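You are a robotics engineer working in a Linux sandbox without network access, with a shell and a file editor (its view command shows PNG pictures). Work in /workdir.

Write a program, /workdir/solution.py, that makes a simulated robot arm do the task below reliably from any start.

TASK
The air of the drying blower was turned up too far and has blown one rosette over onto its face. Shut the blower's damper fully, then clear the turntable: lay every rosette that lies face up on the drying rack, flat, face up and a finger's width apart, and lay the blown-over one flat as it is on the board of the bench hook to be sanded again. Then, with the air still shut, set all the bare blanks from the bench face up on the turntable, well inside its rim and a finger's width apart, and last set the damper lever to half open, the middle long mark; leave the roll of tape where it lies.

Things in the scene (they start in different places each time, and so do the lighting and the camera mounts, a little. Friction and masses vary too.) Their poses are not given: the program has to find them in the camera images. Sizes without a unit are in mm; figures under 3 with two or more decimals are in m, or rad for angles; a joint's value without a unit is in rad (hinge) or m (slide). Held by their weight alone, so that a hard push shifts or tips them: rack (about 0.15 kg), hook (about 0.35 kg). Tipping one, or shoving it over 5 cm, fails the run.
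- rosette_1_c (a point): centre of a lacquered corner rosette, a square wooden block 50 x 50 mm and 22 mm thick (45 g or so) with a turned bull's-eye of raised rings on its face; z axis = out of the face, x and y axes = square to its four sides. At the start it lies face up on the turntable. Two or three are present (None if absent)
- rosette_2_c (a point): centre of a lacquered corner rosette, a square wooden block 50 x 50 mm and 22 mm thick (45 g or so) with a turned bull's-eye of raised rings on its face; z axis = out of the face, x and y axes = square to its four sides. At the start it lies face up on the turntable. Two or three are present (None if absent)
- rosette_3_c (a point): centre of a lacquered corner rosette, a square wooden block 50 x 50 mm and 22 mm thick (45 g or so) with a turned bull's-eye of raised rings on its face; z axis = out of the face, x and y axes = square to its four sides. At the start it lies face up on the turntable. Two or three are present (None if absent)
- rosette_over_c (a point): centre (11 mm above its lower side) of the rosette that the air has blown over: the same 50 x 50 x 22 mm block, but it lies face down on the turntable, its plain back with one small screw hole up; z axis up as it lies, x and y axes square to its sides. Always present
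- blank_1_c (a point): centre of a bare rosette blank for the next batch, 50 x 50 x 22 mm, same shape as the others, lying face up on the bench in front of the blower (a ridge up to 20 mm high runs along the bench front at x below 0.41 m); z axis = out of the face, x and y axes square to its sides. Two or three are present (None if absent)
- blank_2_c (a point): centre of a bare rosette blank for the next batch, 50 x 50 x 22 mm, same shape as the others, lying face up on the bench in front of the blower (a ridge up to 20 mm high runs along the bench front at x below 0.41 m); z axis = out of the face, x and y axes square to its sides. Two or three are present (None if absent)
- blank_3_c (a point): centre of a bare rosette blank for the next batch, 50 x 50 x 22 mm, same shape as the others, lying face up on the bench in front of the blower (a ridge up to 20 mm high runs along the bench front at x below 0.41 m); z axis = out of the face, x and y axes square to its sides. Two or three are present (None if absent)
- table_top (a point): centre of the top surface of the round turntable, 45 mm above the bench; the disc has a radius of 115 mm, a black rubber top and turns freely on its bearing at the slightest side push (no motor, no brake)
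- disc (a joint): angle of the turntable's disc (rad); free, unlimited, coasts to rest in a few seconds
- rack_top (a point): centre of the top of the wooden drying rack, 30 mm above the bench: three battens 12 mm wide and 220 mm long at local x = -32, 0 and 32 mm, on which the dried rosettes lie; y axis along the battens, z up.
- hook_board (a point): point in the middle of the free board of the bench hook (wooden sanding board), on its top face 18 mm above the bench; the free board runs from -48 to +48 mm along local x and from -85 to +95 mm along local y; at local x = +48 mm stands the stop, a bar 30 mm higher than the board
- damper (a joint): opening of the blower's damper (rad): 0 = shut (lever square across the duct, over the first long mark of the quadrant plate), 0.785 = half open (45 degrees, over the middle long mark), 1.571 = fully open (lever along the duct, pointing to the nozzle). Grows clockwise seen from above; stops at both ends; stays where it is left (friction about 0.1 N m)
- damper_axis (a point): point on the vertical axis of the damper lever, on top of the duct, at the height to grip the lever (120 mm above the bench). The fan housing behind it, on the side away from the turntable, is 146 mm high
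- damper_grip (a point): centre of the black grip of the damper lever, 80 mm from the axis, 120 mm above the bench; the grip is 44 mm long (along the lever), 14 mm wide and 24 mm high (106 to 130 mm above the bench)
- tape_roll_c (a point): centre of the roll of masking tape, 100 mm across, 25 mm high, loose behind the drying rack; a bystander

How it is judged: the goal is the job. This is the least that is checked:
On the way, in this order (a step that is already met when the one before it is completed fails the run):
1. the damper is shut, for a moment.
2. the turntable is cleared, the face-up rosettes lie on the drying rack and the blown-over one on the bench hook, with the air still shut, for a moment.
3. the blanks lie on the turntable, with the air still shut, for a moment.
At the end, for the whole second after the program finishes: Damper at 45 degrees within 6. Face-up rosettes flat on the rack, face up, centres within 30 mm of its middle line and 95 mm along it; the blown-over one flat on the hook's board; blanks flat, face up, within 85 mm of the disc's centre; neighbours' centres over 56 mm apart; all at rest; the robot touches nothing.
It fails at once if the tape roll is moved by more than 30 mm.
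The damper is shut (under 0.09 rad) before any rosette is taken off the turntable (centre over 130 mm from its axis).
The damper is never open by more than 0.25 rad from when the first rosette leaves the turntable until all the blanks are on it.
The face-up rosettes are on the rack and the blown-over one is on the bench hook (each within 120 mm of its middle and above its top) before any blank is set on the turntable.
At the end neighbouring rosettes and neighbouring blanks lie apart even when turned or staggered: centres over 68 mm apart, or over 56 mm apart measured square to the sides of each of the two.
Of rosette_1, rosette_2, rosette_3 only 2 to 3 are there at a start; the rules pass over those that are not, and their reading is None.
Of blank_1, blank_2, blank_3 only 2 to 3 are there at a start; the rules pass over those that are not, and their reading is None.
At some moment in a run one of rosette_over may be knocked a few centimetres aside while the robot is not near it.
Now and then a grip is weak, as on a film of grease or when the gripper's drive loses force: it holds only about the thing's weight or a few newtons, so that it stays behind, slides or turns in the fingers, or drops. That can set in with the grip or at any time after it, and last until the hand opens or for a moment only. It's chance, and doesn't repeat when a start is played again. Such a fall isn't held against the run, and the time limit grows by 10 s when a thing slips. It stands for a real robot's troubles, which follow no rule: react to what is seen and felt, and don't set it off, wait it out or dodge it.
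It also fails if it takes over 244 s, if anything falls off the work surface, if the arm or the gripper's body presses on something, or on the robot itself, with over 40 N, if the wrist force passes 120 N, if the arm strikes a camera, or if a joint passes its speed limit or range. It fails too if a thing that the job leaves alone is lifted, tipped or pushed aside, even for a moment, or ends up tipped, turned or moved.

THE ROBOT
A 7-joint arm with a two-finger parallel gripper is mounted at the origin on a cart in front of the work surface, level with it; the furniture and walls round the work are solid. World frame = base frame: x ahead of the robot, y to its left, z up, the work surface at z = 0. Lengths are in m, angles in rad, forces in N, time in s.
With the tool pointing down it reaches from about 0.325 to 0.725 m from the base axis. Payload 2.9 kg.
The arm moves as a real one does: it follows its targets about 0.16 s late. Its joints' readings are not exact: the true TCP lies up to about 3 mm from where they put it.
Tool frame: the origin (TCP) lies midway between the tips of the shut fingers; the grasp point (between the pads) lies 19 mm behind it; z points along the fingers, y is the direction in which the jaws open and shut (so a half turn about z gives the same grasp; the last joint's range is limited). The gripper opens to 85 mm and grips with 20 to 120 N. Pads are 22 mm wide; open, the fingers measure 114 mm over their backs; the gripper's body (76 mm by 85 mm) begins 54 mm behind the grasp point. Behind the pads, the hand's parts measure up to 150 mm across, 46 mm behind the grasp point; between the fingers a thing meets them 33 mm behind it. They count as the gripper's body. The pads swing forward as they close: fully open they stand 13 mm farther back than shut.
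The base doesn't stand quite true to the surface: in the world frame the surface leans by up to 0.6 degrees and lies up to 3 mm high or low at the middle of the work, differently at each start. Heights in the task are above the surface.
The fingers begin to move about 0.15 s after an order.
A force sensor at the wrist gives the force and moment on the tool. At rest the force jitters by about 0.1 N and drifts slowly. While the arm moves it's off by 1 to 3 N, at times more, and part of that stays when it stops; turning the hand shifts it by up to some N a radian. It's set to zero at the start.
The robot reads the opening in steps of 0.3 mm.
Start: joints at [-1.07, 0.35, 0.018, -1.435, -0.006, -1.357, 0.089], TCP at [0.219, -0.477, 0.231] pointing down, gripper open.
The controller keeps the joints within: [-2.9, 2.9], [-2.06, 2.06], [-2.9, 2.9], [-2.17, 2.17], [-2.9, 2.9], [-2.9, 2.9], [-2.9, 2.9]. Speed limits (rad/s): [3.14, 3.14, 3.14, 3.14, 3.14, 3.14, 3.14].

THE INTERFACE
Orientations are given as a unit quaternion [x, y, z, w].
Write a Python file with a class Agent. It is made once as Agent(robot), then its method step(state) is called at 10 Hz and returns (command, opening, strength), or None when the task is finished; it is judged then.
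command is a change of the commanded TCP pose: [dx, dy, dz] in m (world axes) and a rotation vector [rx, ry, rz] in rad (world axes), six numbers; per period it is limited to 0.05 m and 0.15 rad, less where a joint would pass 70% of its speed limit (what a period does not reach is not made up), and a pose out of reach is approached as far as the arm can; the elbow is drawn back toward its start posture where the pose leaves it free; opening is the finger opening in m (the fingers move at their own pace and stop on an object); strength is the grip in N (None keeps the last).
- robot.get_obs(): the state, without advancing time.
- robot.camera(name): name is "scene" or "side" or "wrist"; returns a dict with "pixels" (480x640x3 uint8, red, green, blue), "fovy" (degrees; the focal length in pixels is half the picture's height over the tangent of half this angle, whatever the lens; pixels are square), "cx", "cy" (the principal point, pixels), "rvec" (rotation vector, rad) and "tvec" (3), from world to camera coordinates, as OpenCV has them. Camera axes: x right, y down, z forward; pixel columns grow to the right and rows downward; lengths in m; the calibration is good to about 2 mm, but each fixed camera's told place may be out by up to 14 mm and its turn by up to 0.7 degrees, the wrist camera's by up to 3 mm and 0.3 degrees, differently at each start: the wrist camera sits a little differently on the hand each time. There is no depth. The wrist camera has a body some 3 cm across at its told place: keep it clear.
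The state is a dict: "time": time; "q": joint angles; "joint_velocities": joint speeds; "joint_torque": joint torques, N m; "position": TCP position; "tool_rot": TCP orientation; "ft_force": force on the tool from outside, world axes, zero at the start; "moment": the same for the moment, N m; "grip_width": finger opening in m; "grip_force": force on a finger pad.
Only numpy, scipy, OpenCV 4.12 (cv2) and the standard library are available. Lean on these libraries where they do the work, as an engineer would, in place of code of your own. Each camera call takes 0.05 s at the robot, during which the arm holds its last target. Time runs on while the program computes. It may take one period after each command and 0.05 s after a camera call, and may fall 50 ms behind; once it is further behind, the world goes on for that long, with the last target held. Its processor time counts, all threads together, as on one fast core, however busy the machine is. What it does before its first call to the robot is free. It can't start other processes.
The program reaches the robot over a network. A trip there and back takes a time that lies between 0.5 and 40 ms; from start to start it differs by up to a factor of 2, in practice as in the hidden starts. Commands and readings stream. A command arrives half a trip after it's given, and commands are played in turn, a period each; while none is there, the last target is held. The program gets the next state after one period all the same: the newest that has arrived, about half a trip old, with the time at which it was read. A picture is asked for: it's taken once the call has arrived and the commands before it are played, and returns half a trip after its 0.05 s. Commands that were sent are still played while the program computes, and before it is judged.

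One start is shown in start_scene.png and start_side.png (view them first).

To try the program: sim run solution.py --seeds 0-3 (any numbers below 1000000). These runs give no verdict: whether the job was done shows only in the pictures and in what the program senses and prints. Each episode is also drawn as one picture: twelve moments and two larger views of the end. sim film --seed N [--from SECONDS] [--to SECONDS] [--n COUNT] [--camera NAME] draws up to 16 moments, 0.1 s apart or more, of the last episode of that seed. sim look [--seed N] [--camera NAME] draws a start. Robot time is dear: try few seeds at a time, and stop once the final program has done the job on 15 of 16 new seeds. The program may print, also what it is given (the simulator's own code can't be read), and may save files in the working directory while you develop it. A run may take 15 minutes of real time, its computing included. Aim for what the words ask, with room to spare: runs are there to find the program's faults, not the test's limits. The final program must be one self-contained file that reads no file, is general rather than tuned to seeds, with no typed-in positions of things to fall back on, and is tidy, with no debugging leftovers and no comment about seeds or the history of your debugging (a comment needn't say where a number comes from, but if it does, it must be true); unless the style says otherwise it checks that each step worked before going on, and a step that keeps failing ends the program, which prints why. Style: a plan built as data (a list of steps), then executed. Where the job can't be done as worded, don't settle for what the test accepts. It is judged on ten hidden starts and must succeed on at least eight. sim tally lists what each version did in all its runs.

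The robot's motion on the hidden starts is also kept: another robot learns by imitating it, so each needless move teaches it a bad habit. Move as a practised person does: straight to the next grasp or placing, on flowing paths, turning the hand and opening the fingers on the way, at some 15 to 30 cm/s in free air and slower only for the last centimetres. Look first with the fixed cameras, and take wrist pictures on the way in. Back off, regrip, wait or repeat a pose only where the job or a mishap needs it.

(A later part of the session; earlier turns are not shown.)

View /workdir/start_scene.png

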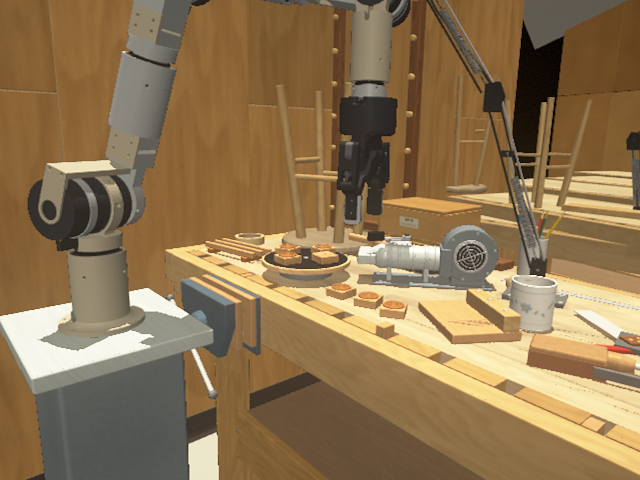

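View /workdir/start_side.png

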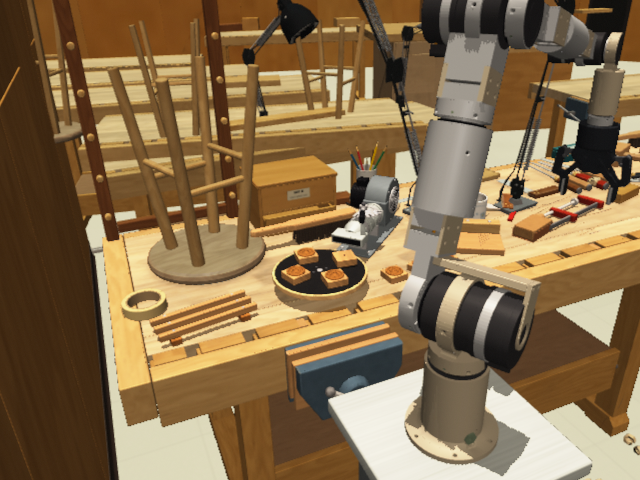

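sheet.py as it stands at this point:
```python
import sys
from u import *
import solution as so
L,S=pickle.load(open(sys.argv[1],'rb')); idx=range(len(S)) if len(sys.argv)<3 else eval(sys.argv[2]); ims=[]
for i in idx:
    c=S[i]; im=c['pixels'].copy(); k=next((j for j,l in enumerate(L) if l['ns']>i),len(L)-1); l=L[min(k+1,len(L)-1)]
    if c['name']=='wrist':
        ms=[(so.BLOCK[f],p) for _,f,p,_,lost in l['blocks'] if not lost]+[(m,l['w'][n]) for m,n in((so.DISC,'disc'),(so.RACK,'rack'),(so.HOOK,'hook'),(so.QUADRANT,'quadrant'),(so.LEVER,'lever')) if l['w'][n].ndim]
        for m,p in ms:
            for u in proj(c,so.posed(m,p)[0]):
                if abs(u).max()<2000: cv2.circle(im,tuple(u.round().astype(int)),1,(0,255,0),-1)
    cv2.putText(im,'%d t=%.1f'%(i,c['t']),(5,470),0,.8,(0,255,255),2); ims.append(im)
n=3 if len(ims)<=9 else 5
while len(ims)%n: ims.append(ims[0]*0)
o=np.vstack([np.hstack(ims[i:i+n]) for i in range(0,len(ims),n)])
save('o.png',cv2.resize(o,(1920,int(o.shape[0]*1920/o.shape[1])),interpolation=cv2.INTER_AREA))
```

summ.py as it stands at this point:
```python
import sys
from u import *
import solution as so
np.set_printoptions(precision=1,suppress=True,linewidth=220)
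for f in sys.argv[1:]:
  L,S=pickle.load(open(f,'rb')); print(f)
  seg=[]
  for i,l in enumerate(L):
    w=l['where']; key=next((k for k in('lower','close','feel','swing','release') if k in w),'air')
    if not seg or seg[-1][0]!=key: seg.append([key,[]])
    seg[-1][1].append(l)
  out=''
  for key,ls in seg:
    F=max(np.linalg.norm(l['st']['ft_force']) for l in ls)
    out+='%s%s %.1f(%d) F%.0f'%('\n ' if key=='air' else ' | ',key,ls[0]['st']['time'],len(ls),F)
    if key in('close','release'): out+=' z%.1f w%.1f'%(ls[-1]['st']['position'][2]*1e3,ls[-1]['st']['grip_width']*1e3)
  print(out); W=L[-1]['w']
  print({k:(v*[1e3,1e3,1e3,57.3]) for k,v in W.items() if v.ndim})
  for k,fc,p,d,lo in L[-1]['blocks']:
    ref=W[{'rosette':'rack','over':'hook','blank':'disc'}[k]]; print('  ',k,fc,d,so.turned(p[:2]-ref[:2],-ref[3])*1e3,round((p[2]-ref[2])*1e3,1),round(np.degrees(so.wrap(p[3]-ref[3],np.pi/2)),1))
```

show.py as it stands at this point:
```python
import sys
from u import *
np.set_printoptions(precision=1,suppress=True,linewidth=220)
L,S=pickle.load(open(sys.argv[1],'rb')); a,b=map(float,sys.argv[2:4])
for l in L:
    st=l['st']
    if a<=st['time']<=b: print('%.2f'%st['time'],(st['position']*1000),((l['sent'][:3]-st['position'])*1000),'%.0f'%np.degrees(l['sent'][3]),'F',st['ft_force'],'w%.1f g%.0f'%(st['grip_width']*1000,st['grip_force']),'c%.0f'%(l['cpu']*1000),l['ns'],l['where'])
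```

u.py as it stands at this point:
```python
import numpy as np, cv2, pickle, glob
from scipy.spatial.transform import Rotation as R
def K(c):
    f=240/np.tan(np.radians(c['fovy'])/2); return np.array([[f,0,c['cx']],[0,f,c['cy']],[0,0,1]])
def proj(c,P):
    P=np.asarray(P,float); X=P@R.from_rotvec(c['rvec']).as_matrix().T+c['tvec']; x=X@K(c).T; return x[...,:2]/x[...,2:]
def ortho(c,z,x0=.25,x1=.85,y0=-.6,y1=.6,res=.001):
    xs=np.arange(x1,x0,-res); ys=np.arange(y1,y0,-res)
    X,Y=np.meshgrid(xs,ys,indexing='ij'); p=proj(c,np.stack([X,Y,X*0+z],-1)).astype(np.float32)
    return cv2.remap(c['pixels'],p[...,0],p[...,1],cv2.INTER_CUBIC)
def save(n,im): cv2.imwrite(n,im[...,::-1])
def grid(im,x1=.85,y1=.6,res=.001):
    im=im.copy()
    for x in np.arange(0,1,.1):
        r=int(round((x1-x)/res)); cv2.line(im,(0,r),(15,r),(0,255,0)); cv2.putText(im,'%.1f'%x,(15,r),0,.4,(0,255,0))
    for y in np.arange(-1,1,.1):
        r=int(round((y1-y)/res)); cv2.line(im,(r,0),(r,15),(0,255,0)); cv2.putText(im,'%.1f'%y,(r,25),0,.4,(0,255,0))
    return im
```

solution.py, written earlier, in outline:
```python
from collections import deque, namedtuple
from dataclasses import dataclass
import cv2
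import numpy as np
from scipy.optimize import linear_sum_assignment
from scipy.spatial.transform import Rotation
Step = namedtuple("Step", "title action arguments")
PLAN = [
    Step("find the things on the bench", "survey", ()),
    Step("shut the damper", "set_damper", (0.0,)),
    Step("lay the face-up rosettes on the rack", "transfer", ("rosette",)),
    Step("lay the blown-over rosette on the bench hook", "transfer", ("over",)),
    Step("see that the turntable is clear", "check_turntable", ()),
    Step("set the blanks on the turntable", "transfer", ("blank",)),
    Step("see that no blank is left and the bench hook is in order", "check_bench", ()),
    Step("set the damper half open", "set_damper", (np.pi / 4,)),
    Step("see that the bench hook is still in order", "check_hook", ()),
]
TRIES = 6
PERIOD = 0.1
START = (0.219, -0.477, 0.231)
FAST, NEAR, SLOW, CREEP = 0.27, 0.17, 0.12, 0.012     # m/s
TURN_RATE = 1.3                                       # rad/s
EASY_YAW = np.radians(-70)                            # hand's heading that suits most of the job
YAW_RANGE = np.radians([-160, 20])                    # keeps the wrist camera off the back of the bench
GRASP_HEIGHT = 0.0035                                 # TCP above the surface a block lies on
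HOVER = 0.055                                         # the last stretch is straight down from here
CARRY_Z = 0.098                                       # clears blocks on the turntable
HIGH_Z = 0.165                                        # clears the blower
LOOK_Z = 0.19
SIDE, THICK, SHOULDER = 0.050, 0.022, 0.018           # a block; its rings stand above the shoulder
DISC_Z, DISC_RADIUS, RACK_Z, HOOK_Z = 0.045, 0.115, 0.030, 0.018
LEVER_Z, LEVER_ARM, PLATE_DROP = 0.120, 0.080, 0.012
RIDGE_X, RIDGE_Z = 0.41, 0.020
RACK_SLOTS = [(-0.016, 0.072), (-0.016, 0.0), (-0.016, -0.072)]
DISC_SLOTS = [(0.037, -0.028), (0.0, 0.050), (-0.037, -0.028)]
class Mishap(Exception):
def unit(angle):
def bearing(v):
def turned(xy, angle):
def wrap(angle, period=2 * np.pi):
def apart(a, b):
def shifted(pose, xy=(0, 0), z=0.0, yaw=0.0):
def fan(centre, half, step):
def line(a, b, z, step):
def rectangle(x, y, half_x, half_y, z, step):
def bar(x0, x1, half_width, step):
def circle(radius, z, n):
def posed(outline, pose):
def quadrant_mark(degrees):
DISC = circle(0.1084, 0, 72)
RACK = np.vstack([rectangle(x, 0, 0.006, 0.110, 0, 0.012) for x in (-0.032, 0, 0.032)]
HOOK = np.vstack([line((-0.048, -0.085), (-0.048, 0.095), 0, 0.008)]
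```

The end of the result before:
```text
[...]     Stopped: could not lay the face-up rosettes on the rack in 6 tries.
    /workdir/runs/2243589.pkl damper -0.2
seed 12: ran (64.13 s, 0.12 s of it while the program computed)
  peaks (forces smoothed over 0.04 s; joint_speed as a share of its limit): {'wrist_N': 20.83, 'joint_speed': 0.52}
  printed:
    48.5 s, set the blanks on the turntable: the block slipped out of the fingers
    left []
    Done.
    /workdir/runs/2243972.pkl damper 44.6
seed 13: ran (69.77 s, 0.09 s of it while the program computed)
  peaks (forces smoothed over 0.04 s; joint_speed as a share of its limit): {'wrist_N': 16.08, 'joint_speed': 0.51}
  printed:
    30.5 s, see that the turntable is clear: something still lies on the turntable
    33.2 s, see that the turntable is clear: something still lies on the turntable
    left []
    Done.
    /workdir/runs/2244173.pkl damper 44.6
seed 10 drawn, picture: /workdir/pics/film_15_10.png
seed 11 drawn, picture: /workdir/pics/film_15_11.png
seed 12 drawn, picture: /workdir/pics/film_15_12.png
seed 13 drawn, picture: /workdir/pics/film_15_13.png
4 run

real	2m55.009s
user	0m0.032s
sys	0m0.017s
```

```bash
cd /workdir; python3 sheet.py runs/2243589.pkl "range(14)"; python3 summ.py runs/2243589.pkl runs/2243584.pkl runs/2243972.pkl runs/2244173.pkl; python3 show.py runs/2243589.pkl 13 20 | cut -c1-130; python3 -c "
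from u import *
from solution import *
a=[]
for f in ('2243584','2243972','2244173'):
  L,S=pickle.load(open('runs/%s.pkl'%f,'rb'))
  for c in [c for c in S if c['name']=='side'][1:3]:
    im,_=View(c).from_above(L[-1]['w']['disc'],.15,.001);a.append(np.vstack([cv2.resize(c['pixels'][200:350,240:390],(301,301)),cv2.cvtColor(np.uint8(np.clip((im[...,1]+im[...,2])*80,0,255)),cv2.COLOR_GRAY2RGB)]));print(im[170,170])
save('o2.png',np.hstack(a))"
```

View /workdir/o.png

View /workdir/o2.png

```text
runs/2243589.pkl

 air 0.0(21) F3 | release 2.5(1) F3 z214.6 w84.9
 air 2.6(6) F2 | lower 3.5(10) F2 | close 4.5(5) F5 z112.6 w13.4 | swing 5.0(21) F20 | feel 7.1(7) F7 | release 7.8(3) F10 z112.5 w15.7
 air 8.1(25) F2 | lower 10.8(10) F1 | close 11.8(5) F6 z42.2 w49.0
 air 12.3(22) F13 | lower 14.6(9) F1 | feel 15.5(5) F1 | release 16.0(3) F5 z24.7 w51.7
 air 16.3(5) F1 | release 16.8(2) F1 z63.2 w62.1
 air 17.1(14) F1 | lower 18.6(8) F1 | release 19.4(3) F43 z9.7 w62.4
 air 19.7(10) F29 | lower 20.8(7) F1 | release 21.5(3) F46 z15.6 w62.4
 air 21.8(10) F39 | lower 22.9(7) F2 | release 23.6(3) F45 z15.5 w62.4
 air 23.9(10) F40 | lower 24.9(7) F1 | release 25.6(3) F30 z10.5 w62.4
 air 25.9(10) F20 | lower 27.0(7) F2 | release 27.7(3) F31 z10.5 w62.4
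 air 28.0(7) F21
{'disc': array([518.3,  42.2,  36.3,   0. ]), 'rack': array([438.1, 347. ,  21.9,  14.1]), 'hook': array([ 490. , -455. ,    9.3,  -36. ]), 'quadrant': array([ 663. , -182.1,  108.2,  214.7]), 'lever': array([ 663. , -182.1,  120.2,  214.9])}
   blank up False [ -48.7 -275.6] -38.8 -32.2
   blank up False [ -36.7 -205.5] -38.2 -26.1
   rosette up False [-25.3  72.5] -30.8 1.3
   over down False [-207.9  446.8] 29.1 21.7
runs/2243584.pkl

 air 0.0(25) F3 | lower 3.1(10) F5 | close 4.1(5) F5 z111.8 w14.0 | swing 4.6(18) F27 | feel 6.4(7) F7 | release 7.1(3) F11 z110.9 w16.0
 air 7.4(25) F3 | lower 10.1(10) F1 | close 11.1(5) F5 z49.4 w49.0
 air 11.6(21) F7 | lower 13.8(9) F1 | feel 14.7(2) F1 | release 14.9(3) F8 z36.1 w51.4
 air 15.2(23) F2 | lower 17.7(10) F3 | close 18.7(5) F7 z47.1 w49.0
 air 19.2(19) F13 | lower 21.1(9) F2 | feel 22.0(3) F1 | release 22.3(3) F9 z34.6 w51.7
 air 22.6(17) F2 | lower 24.4(10) F2 | close 25.4(5) F7 z48.0 w49.0
 air 25.9(26) F11 | lower 28.6(9) F1 | feel 29.5(6) F1 | release 30.1(3) F8 z18.4 w51.7
 air 30.4(5) F1 | release 30.9(2) F1 z63.7 w62.1
 air 31.2(22) F2 | release 33.5(1) F1 z180.8 w84.9
 air 33.7(3) F1 | release 34.0(1) F1 z189.6 w84.9
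 air 34.3(3) F1 | release 34.6(1) F1 z191.7 w84.9
 air 34.8(3) F1 | release 35.1(1) F1 z190.3 w84.9
 air 35.4(3) F1 | release 35.7(1) F1 z190.3 w84.9
 air 35.9(1) F1
{'disc': array([526.6,  17.1,  43.2,   0. ]), 'rack': array([464.3, 327.9,  29.3,  12.8]), 'hook': array([ 540.2, -426.9,   16.2,  -38.8]), 'quadrant': array([ 683.7, -188.9,  107.4,  215.5]), 'lever': array([ 683.7, -188.9,  119.4,  216.1])}
   blank up False [ -52.  -330.6] -45.2 29.5
   blank up False [ -44.9 -179.6] -44.9 33.9
   rosette up True [-14.8  -0.1] 0.9 0.1
   rosette up True [-15.1  72.5] 0.3 0.5
   over down True [3.4 5.9] -1.8 -0.3
runs/2243972.pkl

 air 0.0(26) F3 | lower 3.1(10) F2 | close 4.1(5) F5 z114.1 w13.4 | swing 4.6(18) F22 | feel 6.4(5) F5 | release 6.9(3) F10 z114.2 w15.7
 air 7.2(24) F2 | lower 9.8(10) F2 | close 10.8(5) F4 z50.4 w49.0
 air 11.3(20) F6 | lower 13.4(9) F2 | feel 14.3(5) F1 | release 14.8(3) F8 z32.7 w51.4
 air 15.1(25) F3 | lower 17.8(10) F2 | close 18.8(5) F8 z50.2 w49.0
 air 19.3(20) F9 | lower 21.3(9) F3 | feel 22.2(6) F2 | release 22.8(3) F12 z32.3 w51.4
 air 23.1(20) F3 | lower 25.4(10) F2 | close 26.4(5) F5 z49.1 w49.0
 air 26.9(24) F9 | lower 29.3(9) F2 | feel 30.2(4) F1 | release 30.6(3) F9 z23.3 w51.4
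 air 30.9(16) F3 | lower 32.9(10) F2 | close 33.9(5) F4 z4.8 w49.0
 air 34.4(17) F7 | lower 36.0(9) F3 | feel 37.0(5) F1 | release 37.5(3) F12 z48.5 w51.4
 air 37.8(11) F3 | lower 39.0(10) F3 | close 40.0(5) F4 z4.2 w49.0
 air 40.5(19) F9 | lower 42.5(9) F1 | feel 43.4(6) F1 | release 44.0(3) F13 z47.9 w51.4
 air 44.3(20) F3 | lower 46.4(10) F2 | close 47.4(5) F7 z5.2 w49.0
 air 47.9(6) F4 | release 48.5(4) F2 z74.2 w20.5
 air 48.9(11) F2 | lower 50.2(10) F2 | close 51.2(5) F7 z6.0 w49.0
 air 51.7(25) F6 | lower 54.3(9) F1 | feel 55.2(5) F1 | release 55.7(3) F16 z48.9 w51.4
 air 56.0(22) F3 | lower 58.4(10) F3 | close 59.4(5) F6 z114.3 w13.4 | swing 59.9(14) F16 | release 61.3(3) F14 z113.3 w15.7
 air 61.6(10) F2
{'disc': array([510.7,  26.8,  45.4,  -0. ]), 'rack': array([501.4, 329.7,  29.6,   8.4]), 'hook': array([ 530.4, -442.6,   18.2,  -42.3]), 'quadrant': array([ 680.1, -166.1,  110.3,  221.2]), 'lever': array([ 680.1, -166.1,  122.3,  176.6])}
   blank up True [-38.3  26.7] -0.2 17.0
   blank up True [-17.7 -43.5] 0.0 17.0
   blank up True [47.6 12. ] 0.5 17.3
   rosette up True [-16.8  -0.9] -1.4 0.4
   rosette up True [-16.9  71.8] -1.4 0.1
   over down True [3.5 1.6] 0.4 0.2
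runs/2244173.pkl

 air 0.0(25) F3 | lower 3.0(10) F2 | close 4.0(5) F6 z112.7 w13.7 | swing 4.5(21) F16 | feel 6.6(7) F7 | release 7.3(3) F8 z112.2 w16.0
 air 7.6(25) F2 | lower 10.3(10) F2 | close 11.3(5) F6 z49.1 w49.0
 air 11.8(22) F10 | lower 14.1(9) F1 | feel 15.0(2) F0 | release 15.2(3) F7 z35.5 w51.4
 air 15.5(20) F2 | lower 17.7(10) F3 | close 18.7(5) F6 z48.7 w49.0
 air 19.2(16) F6 | lower 20.8(9) F1 | feel 21.7(3) F1 | release 22.0(3) F10 z33.8 w51.4
 air 22.3(21) F2 | lower 24.5(10) F1 | close 25.5(5) F6 z49.5 w49.0
 air 26.0(21) F5 | lower 28.2(9) F2 | feel 29.1(6) F2 | release 29.7(3) F9 z20.7 w51.4
 air 30.0(5) F1 | release 30.5(2) F1 z64.4 w62.1
 air 30.9(23) F3 | release 33.2(1) F1 z181.4 w84.9
 air 33.4(10) F2 | lower 34.6(10) F1 | close 35.6(5) F3 z50.8 w49.0
 air 36.1(12) F6 | lower 37.3(9) F2 | feel 38.2(2) F0 | release 38.4(3) F12 z35.9 w51.4
 air 38.7(23) F3 | lower 41.3(10) F3 | close 42.3(5) F6 z2.1 w49.0
 air 42.8(16) F11 | lower 44.4(9) F1 | feel 45.3(6) F1 | release 45.9(3) F9 z46.8 w51.4
 air 46.2(15) F2 | lower 47.9(10) F2 | close 48.9(5) F5 z2.8 w49.0
 air 49.4(23) F9 | lower 51.8(9) F1 | feel 52.7(6) F0 | release 53.3(3) F12 z47.4 w51.4
 air 53.6(21) F2 | lower 55.8(10) F4 | close 56.8(5) F7 z2.4 w49.0
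 air 57.3(26) F8 | lower 60.0(9) F1 | feel 60.9(5) F1 | release 61.4(3) F13 z48.0 w51.4
 air 61.7(21) F2 | lower 64.0(10) F3 | close 65.0(5) F7 z112.8 w13.4 | swing 65.5(14) F17 | release 66.9(3) F16 z112.3 w15.7
 air 67.2(10) F2
{'disc': array([533.2,  45.2,  44.9,   0. ]), 'rack': array([459.7, 333. ,  29. ,  15.4]), 'hook': array([ 545. , -429.7,   17.6,  -26.2]), 'quadrant': array([ 683.4, -170.2,  109.2,  217.6]), 'lever': array([ 683.4, -170.2,  121.2,  173. ])}
   blank up True [-41.1  23.5] 0.2 19.4
   blank up True [44.8 13.4] -0.7 19.2
   blank up True [-17.8 -45.7] -0.2 18.7
   rosette up True [-18.5  71.4] 2.0 0.4
   rosette up True [-18.7  -1.2] 1.8 -0.2
   over down True [4.4 3.1] -2.4 0.6
   rosette up True [-18.6 -70.9] 1.6 0.3
13.01 [527.6 111.9  82.3] [-18.9  40.9  15.7] -82 F [ 0.1 -0.9  0.4] w49.0 g42 c0 10 transfer/place/approach/travel/follow
13.11 [523.4 122.8  90.9] [-26.1  52.6   7.1] -81 F [-0.7 -1.3  0.5] w49.0 g42 c0 10 transfer/place/approach/travel/follow
13.21 [519.1 140.3  97.5] [-33.2  57.7   0.5] -81 F [ 1.1 -0.3  0.5] w49.0 g42 c0 10 transfer/place/approach/travel/follow
13.31 [509.1 160.6  99.6] [-34.7  60.1  -1.6] -81 F [ 0.7 -0.2 -0. ] w49.0 g42 c0 10 transfer/place/approach/travel/follow
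13.41 [497.5 182.4 100.3] [-34.5  60.9  -2.3] -80 F [-0.1 -0.1 -0.5] w49.0 g42 c0 10 transfer/place/approach/travel/follow
13.51 [485.6 204.6 100.5] [-34.   61.3  -2.5] -80 F [-0.8 -1.1  0.3] w49.0 g42 c0 10 transfer/place/approach/travel/follow
13.61 [474.2 227.3 100.6] [-34.1  61.3  -2.6] -79 F [-0.6  0.2 -0.2] w49.0 g42 c0 10 transfer/place/approach/travel/follow
13.71 [462.7 250.  100.6] [-34.   61.2  -2.6] -79 F [-0.5 -0.5 -0.4] w49.0 g42 c0 10 transfer/place/approach/travel/follow
13.81 [450.9 272.3 100.4] [-33.6  61.5  -2.4] -79 F [-0.8  0.4  0.4] w49.0 g42 c0 10 transfer/place/approach/travel/follow
13.91 [438.  294.  100.3] [-31.4  60.9  -3. ] -78 F [ 1.  -0.1 -1. ] w49.0 g42 c0 10 transfer/place/approach/glide/follow
14.01 [426.4 316.2 102.1] [-28.8  56.7  -7.2] -78 F [0.2 0.6 0.9] w49.0 g42 c0 10 transfer/place/approach/glide/follow
14.11 [415.3 338.1 102.1] [-25.3  49.8 -11. ] -78 F [-0.6  0.5 -0.1] w49.0 g42 c0 10 transfer/place/approach/glide/follow
14.21 [404.5 358.7 100.9] [-18.2  40.  -14.5] -78 F [-0.4 -0.4 -0.3] w49.0 g42 c12 11 transfer/place/line_up/glide/follow
14.38 [389.2 386.5  96.1] [ -1.3  19.2 -14.2] -77 F [-0.8  0.4 -0.6] w49.0 g42 c0 11 transfer/place/line_up/glide/follow
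14.48 [388.4 391.7  92. ] [  4.1  18.6 -14.1] -77 F [-0.3 -0.5 -0. ] w49.0 g42 c0 11 transfer/place/line_up/glide/follow
14.58 [387.9 398.2  86.9] [ 10.5  14.  -14.2] -76 F [-0.3 -0.4 -0.1] w49.0 g42 c0 11 transfer/place/lower/follow
14.68 [389.2 405.6  81.9] [ 14.2   7.1 -16.6] -76 F [-0.4  0.1  0.3] w49.0 g42 c0 11 transfer/place/lower/follow
14.78 [392.1 411.3  76.8] [ 12.9   1.7 -20.6] -76 F [-0.2  0.8 -0.3] w49.0 g42 c0 11 transfer/place/lower/follow
14.88 [397.8 412.5  70.6] [  7.3   0.4 -23.5] -76 F [-0.2  1.1 -0. ] w49.0 g42 c0 11 transfer/place/lower/follow
14.98 [402.4 412.1  62.7] [  2.7   0.8 -23.4] -76 F [ 0.4  0.  -0.2] w49.0 g42 c0 11 transfer/place/lower/follow
15.08 [407.  411.4  55. ] [ -2.    1.5 -21. ] -76 F [-0.2 -0.2 -0.2] w49.0 g42 c0 11 transfer/place/lower/follow
15.18 [408.7 413.1  47.9] [ -3.7  -0.2 -17.1] -76 F [-1.1  1.  -0.1] w49.0 g42 c0 11 transfer/place/lower/follow
15.28 [406.5 414.6  40.5] [ -1.5  -1.7 -11.5] -76 F [-0.5  0.  -0.4] w49.0 g42 c0 11 transfer/place/lower/follow
15.38 [405.3 414.5  35.2] [-0.3 -1.5 -6.9] -76 F [-0.3  0.2 -0.5] w49.0 g42 c0 11 transfer/place/lower/follow
15.48 [405.2 413.7  31.9] [-0.2 -0.8 -4.7] -76 F [-0.3 -0.1 -0.6] w49.0 g42 c0 11 transfer/place/feel
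15.58 [405.6 413.   30.1] [-0.5 -0.  -4. ] -76 F [-0.1  0.2 -0.2] w49.0 g42 c0 11 transfer/place/feel
15.68 [406.1 412.2  28.8] [-1.1  0.7 -3.8] -76 F [ 0.3  0.1 -0.2] w49.0 g42 c0 11 transfer/place/feel
15.78 [406.4 411.7  27.6] [-1.4  1.3 -3.7] -76 F [ 0.1 -0.5  0. ] w49.0 g42 c0 11 transfer/place/feel
15.88 [406.6 411.2  26.4] [-1.5  1.7 -3.5] -76 F [ 0.  -0.7  0.1] w49.0 g42 c0 11 transfer/place/feel
15.98 [405.7 412.   25.2] [-0.3  0.5 -1.2] -76 F [-0.  -0.1  1.8] w49.0 g42 c0 11 transfer/place/release
16.08 [405.7 412.   25. ] [-0.3  0.5 -1. ] -76 F [-0.2 -0.2  5.2] w49.0 g42 c0 11 transfer/place/release
16.18 [405.5 412.1  24.7] [-0.1  0.3 -0.7] -76 F [0.4 0.4 0.4] w51.7 g0 c0 11 transfer/place/release
16.28 [404.5 412.2  23.9] [0.9 0.3 2. ] -76 F [ 0.1 -0.1  0.1] w61.8 g0 c0 11 transfer/place/rise/glide/follow
16.38 [404.6 411.9  23.9] [0.8 0.5 7.5] -76 F [ 0.1 -0.1  0.1] w62.1 g0 c0 11 transfer/place/rise/glide/follow
16.48 [404.6 411.8  23.9] [ 0.8  0.7 16.8] -76 F [-0.1 -0.   0.2] w62.1 g0 c0 11 transfer/place/rise/glide/follow
16.58 [403.7 410.9  24. ] [ 1.6  1.6 29.6] -76 F [ 0.8  0.7 -0.8] w62.1 g0 c0 11 transfer/place/rise/glide/follow
16.68 [402.  408.9  29.5] [ 3.4  3.6 38.9] -76 F [-0.6 -0.2 -0.2] w62.1 g0 c0 11 transfer/place/rise/glide/follow
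16.78 [403.4 410.2  41.7] [ 2.   2.3 35.9] -76 F [-0.6 -0.3 -0.3] w62.1 g0 c12 12 back_off/release
16.96 [405.  411.9  63.2] [ 0.4  0.5 16.3] -76 F [0.1 0.1 0.2] w62.1 g0 c0 12 back_off/release
17.06 [405.  411.8  70.8] [0.4 0.7 8.7] -76 F [-0.3 -0.8  0.2] w64.4 g0 c0 12 back_off/rise/glide/follow
17.16 [405.2 412.   76.3] [0.2 0.4 3.2] -76 F [ 0.1 -0.8  0.5] w65.9 g0 c0 12 back_off/rise/glide/follow
17.26 [405.1 412.   78.5] [0.3 0.4 7.1] -76 F [-0.3 -0.3  0.1] w65.9 g0 c0 12 transfer/hunt/travel/follow
17.36 [404.9 411.9  79.3] [ 0.5  0.4 20.5] -76 F [-0.2 -0.2 -0.3] w65.9 g0 c0 12 transfer/hunt/travel/follow
17.46 [404.8 411.8  82.6] [ 0.8  0.5 32. ] -76 F [-0.2 -0.3 -0.7] w68.3 g0 c0 12 transfer/hunt
17.56 [405.  411.8  91.7] [ 0.7  0.3 34.1] -76 F [ 0.4 -0.2 -0.2] w81.7 g0 c0 12 transfer/hunt
17.66 [405.5 412.  104.7] [ 0.2 -0.  28. ] -76 F [-0.1 -0.8 -0.1] w84.9 g0 c0 12 transfer/hunt
17.76 [405.7 412.1 117.1] [ 0.  -0.1 17.9] -76 F [ 0.3 -0.3  1.2] w84.9 g0 c0 12 transfer/hunt
17.86 [405.6 412.2 126.5] [-0.1 -0.2  6.4] -76 F [-0.4 -0.5  0.9] w84.9 g0 c131 13 transfer/pick/approach/glide/follow
18.04 [405.5 411.9 133.8] [-0.9  0.2 -7.2] -75 F [ 0.1 -0.3  0.1] w84.9 g0 c0 13 transfer/pick/approach/glide/follow
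18.14 [405.4 411.8 133.9] [ -2.3   0.4 -17.8] -74 F [ 0.  -0.3 -0.2] w82.6 g0 c0 13 transfer/pick/approach/glide/follow
18.24 [406.4 413.3 133.6] [ -5.3  -0.9 -32.2] -73 F [0.5 0.2 0.3] w69.2 g0 c0 13 transfer/pick/approach/glide/follow
18.34 [406.3 414.2 128.2] [ -7.6  -1.6 -43.6] -72 F [ 0.1 -0.5  1.1] w60.0 g0 c0 13 transfer/pick/approach/glide/follow
18.44 [404.3 413.2 115.2] [ -7.7  -0.5 -46.9] -71 F [-0.1 -0.9 -0.5] w60.0 g0 c24 14 transfer/pick/line_up/glide/follow
18.62 [399.9 413.1  92.2] [ -4.9  -0.5 -38.6] -70 F [-0.4  0.   0.4] w60.0 g0 c0 14 transfer/pick/lower/follow
18.72 [398.5 413.1  80. ] [ -4.5  -0.7 -39.3] -69 F [0.1 0.1 0.2] w60.0 g0 c0 14 transfer/pick/lower/follow
18.82 [396.4 413.   65.7] [ -2.9  -0.8 -36. ] -69 F [ 0.1 -0.2  0.6] w60.0 g0 c0 14 transfer/pick/lower/follow
18.92 [395.  412.9  52.1] [ -1.5  -0.8 -31.6] -69 F [-0.1  0.1  0.5] w60.0 g0 c0 14 transfer/pick/lower/follow
19.02 [394.  412.6  39.7] [ -0.5  -0.5 -26.9] -69 F [-0.  -0.1 -0.5] w60.0 g0 c0 14 transfer/pick/lower/follow
19.12 [393.1 412.9  28.9] [  0.4  -0.8 -22.7] -69 F [-0.6  0.2  0. ] w60.0 g0 c0 14 transfer/pick/lower/follow
19.22 [392.3 413.4  19.8] [  1.2  -1.3 -18.5] -69 F [0.1 0.1 0. ] w60.0 g0 c0 14 transfer/pick/lower/follow
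19.32 [392.1 413.3  12.1] [  1.3  -1.2 -14. ] -69 F [0.2 0.2 0.6] w60.0 g0 c0 14 transfer/pick/lower/follow
19.42 [393.7 413.9  10.6] [-0.  -0.2 -1.6] -68 F [-7.5 -2.9 30.9] w60.0 g16 c0 14 back_off/release
19.52 [395.5 414.8  10. ] [-1.9 -1.5 -4.1] -69 F [-9.5 -3.7 42.1] w60.0 g22 c0 14 back_off/release
19.62 [395.4 414.7   9.7] [-1.8 -1.9 -6.9] -69 F [-6.8 -3.1 32.2] w62.4 g17 c0 14 back_off/release
19.72 [394.3 414.2   9.1] [-0.8 -1.9 -7.3] -69 F [-5.3 -3.6 22.2] w65.9 g13 c0 14 back_off/rise/glide/follow
19.82 [394.3 414.2   9. ] [-0.8 -2.1 -2.5] -69 F [-5.6 -4.  25.4] w65.9 g14 c0 14 back_off/rise/glide/follow
19.92 [394.4 414.3   9. ] [-0.9 -2.2  7.9] -69 F [-5.8 -3.9 28.2] w65.9 g16 c0 14 back_off/rise/glide/follow
[4.32623    0.63347244 0.8487401 ]
[4.324891   0.65287256 0.8178406 ]
[3.7721605  0.04332447 0.08054161]
[5.044331  0.8951545 1.6066651]
[3.8850846  0.10566711 0.13304162]
[3.489108   0.168437   0.03329849]
```

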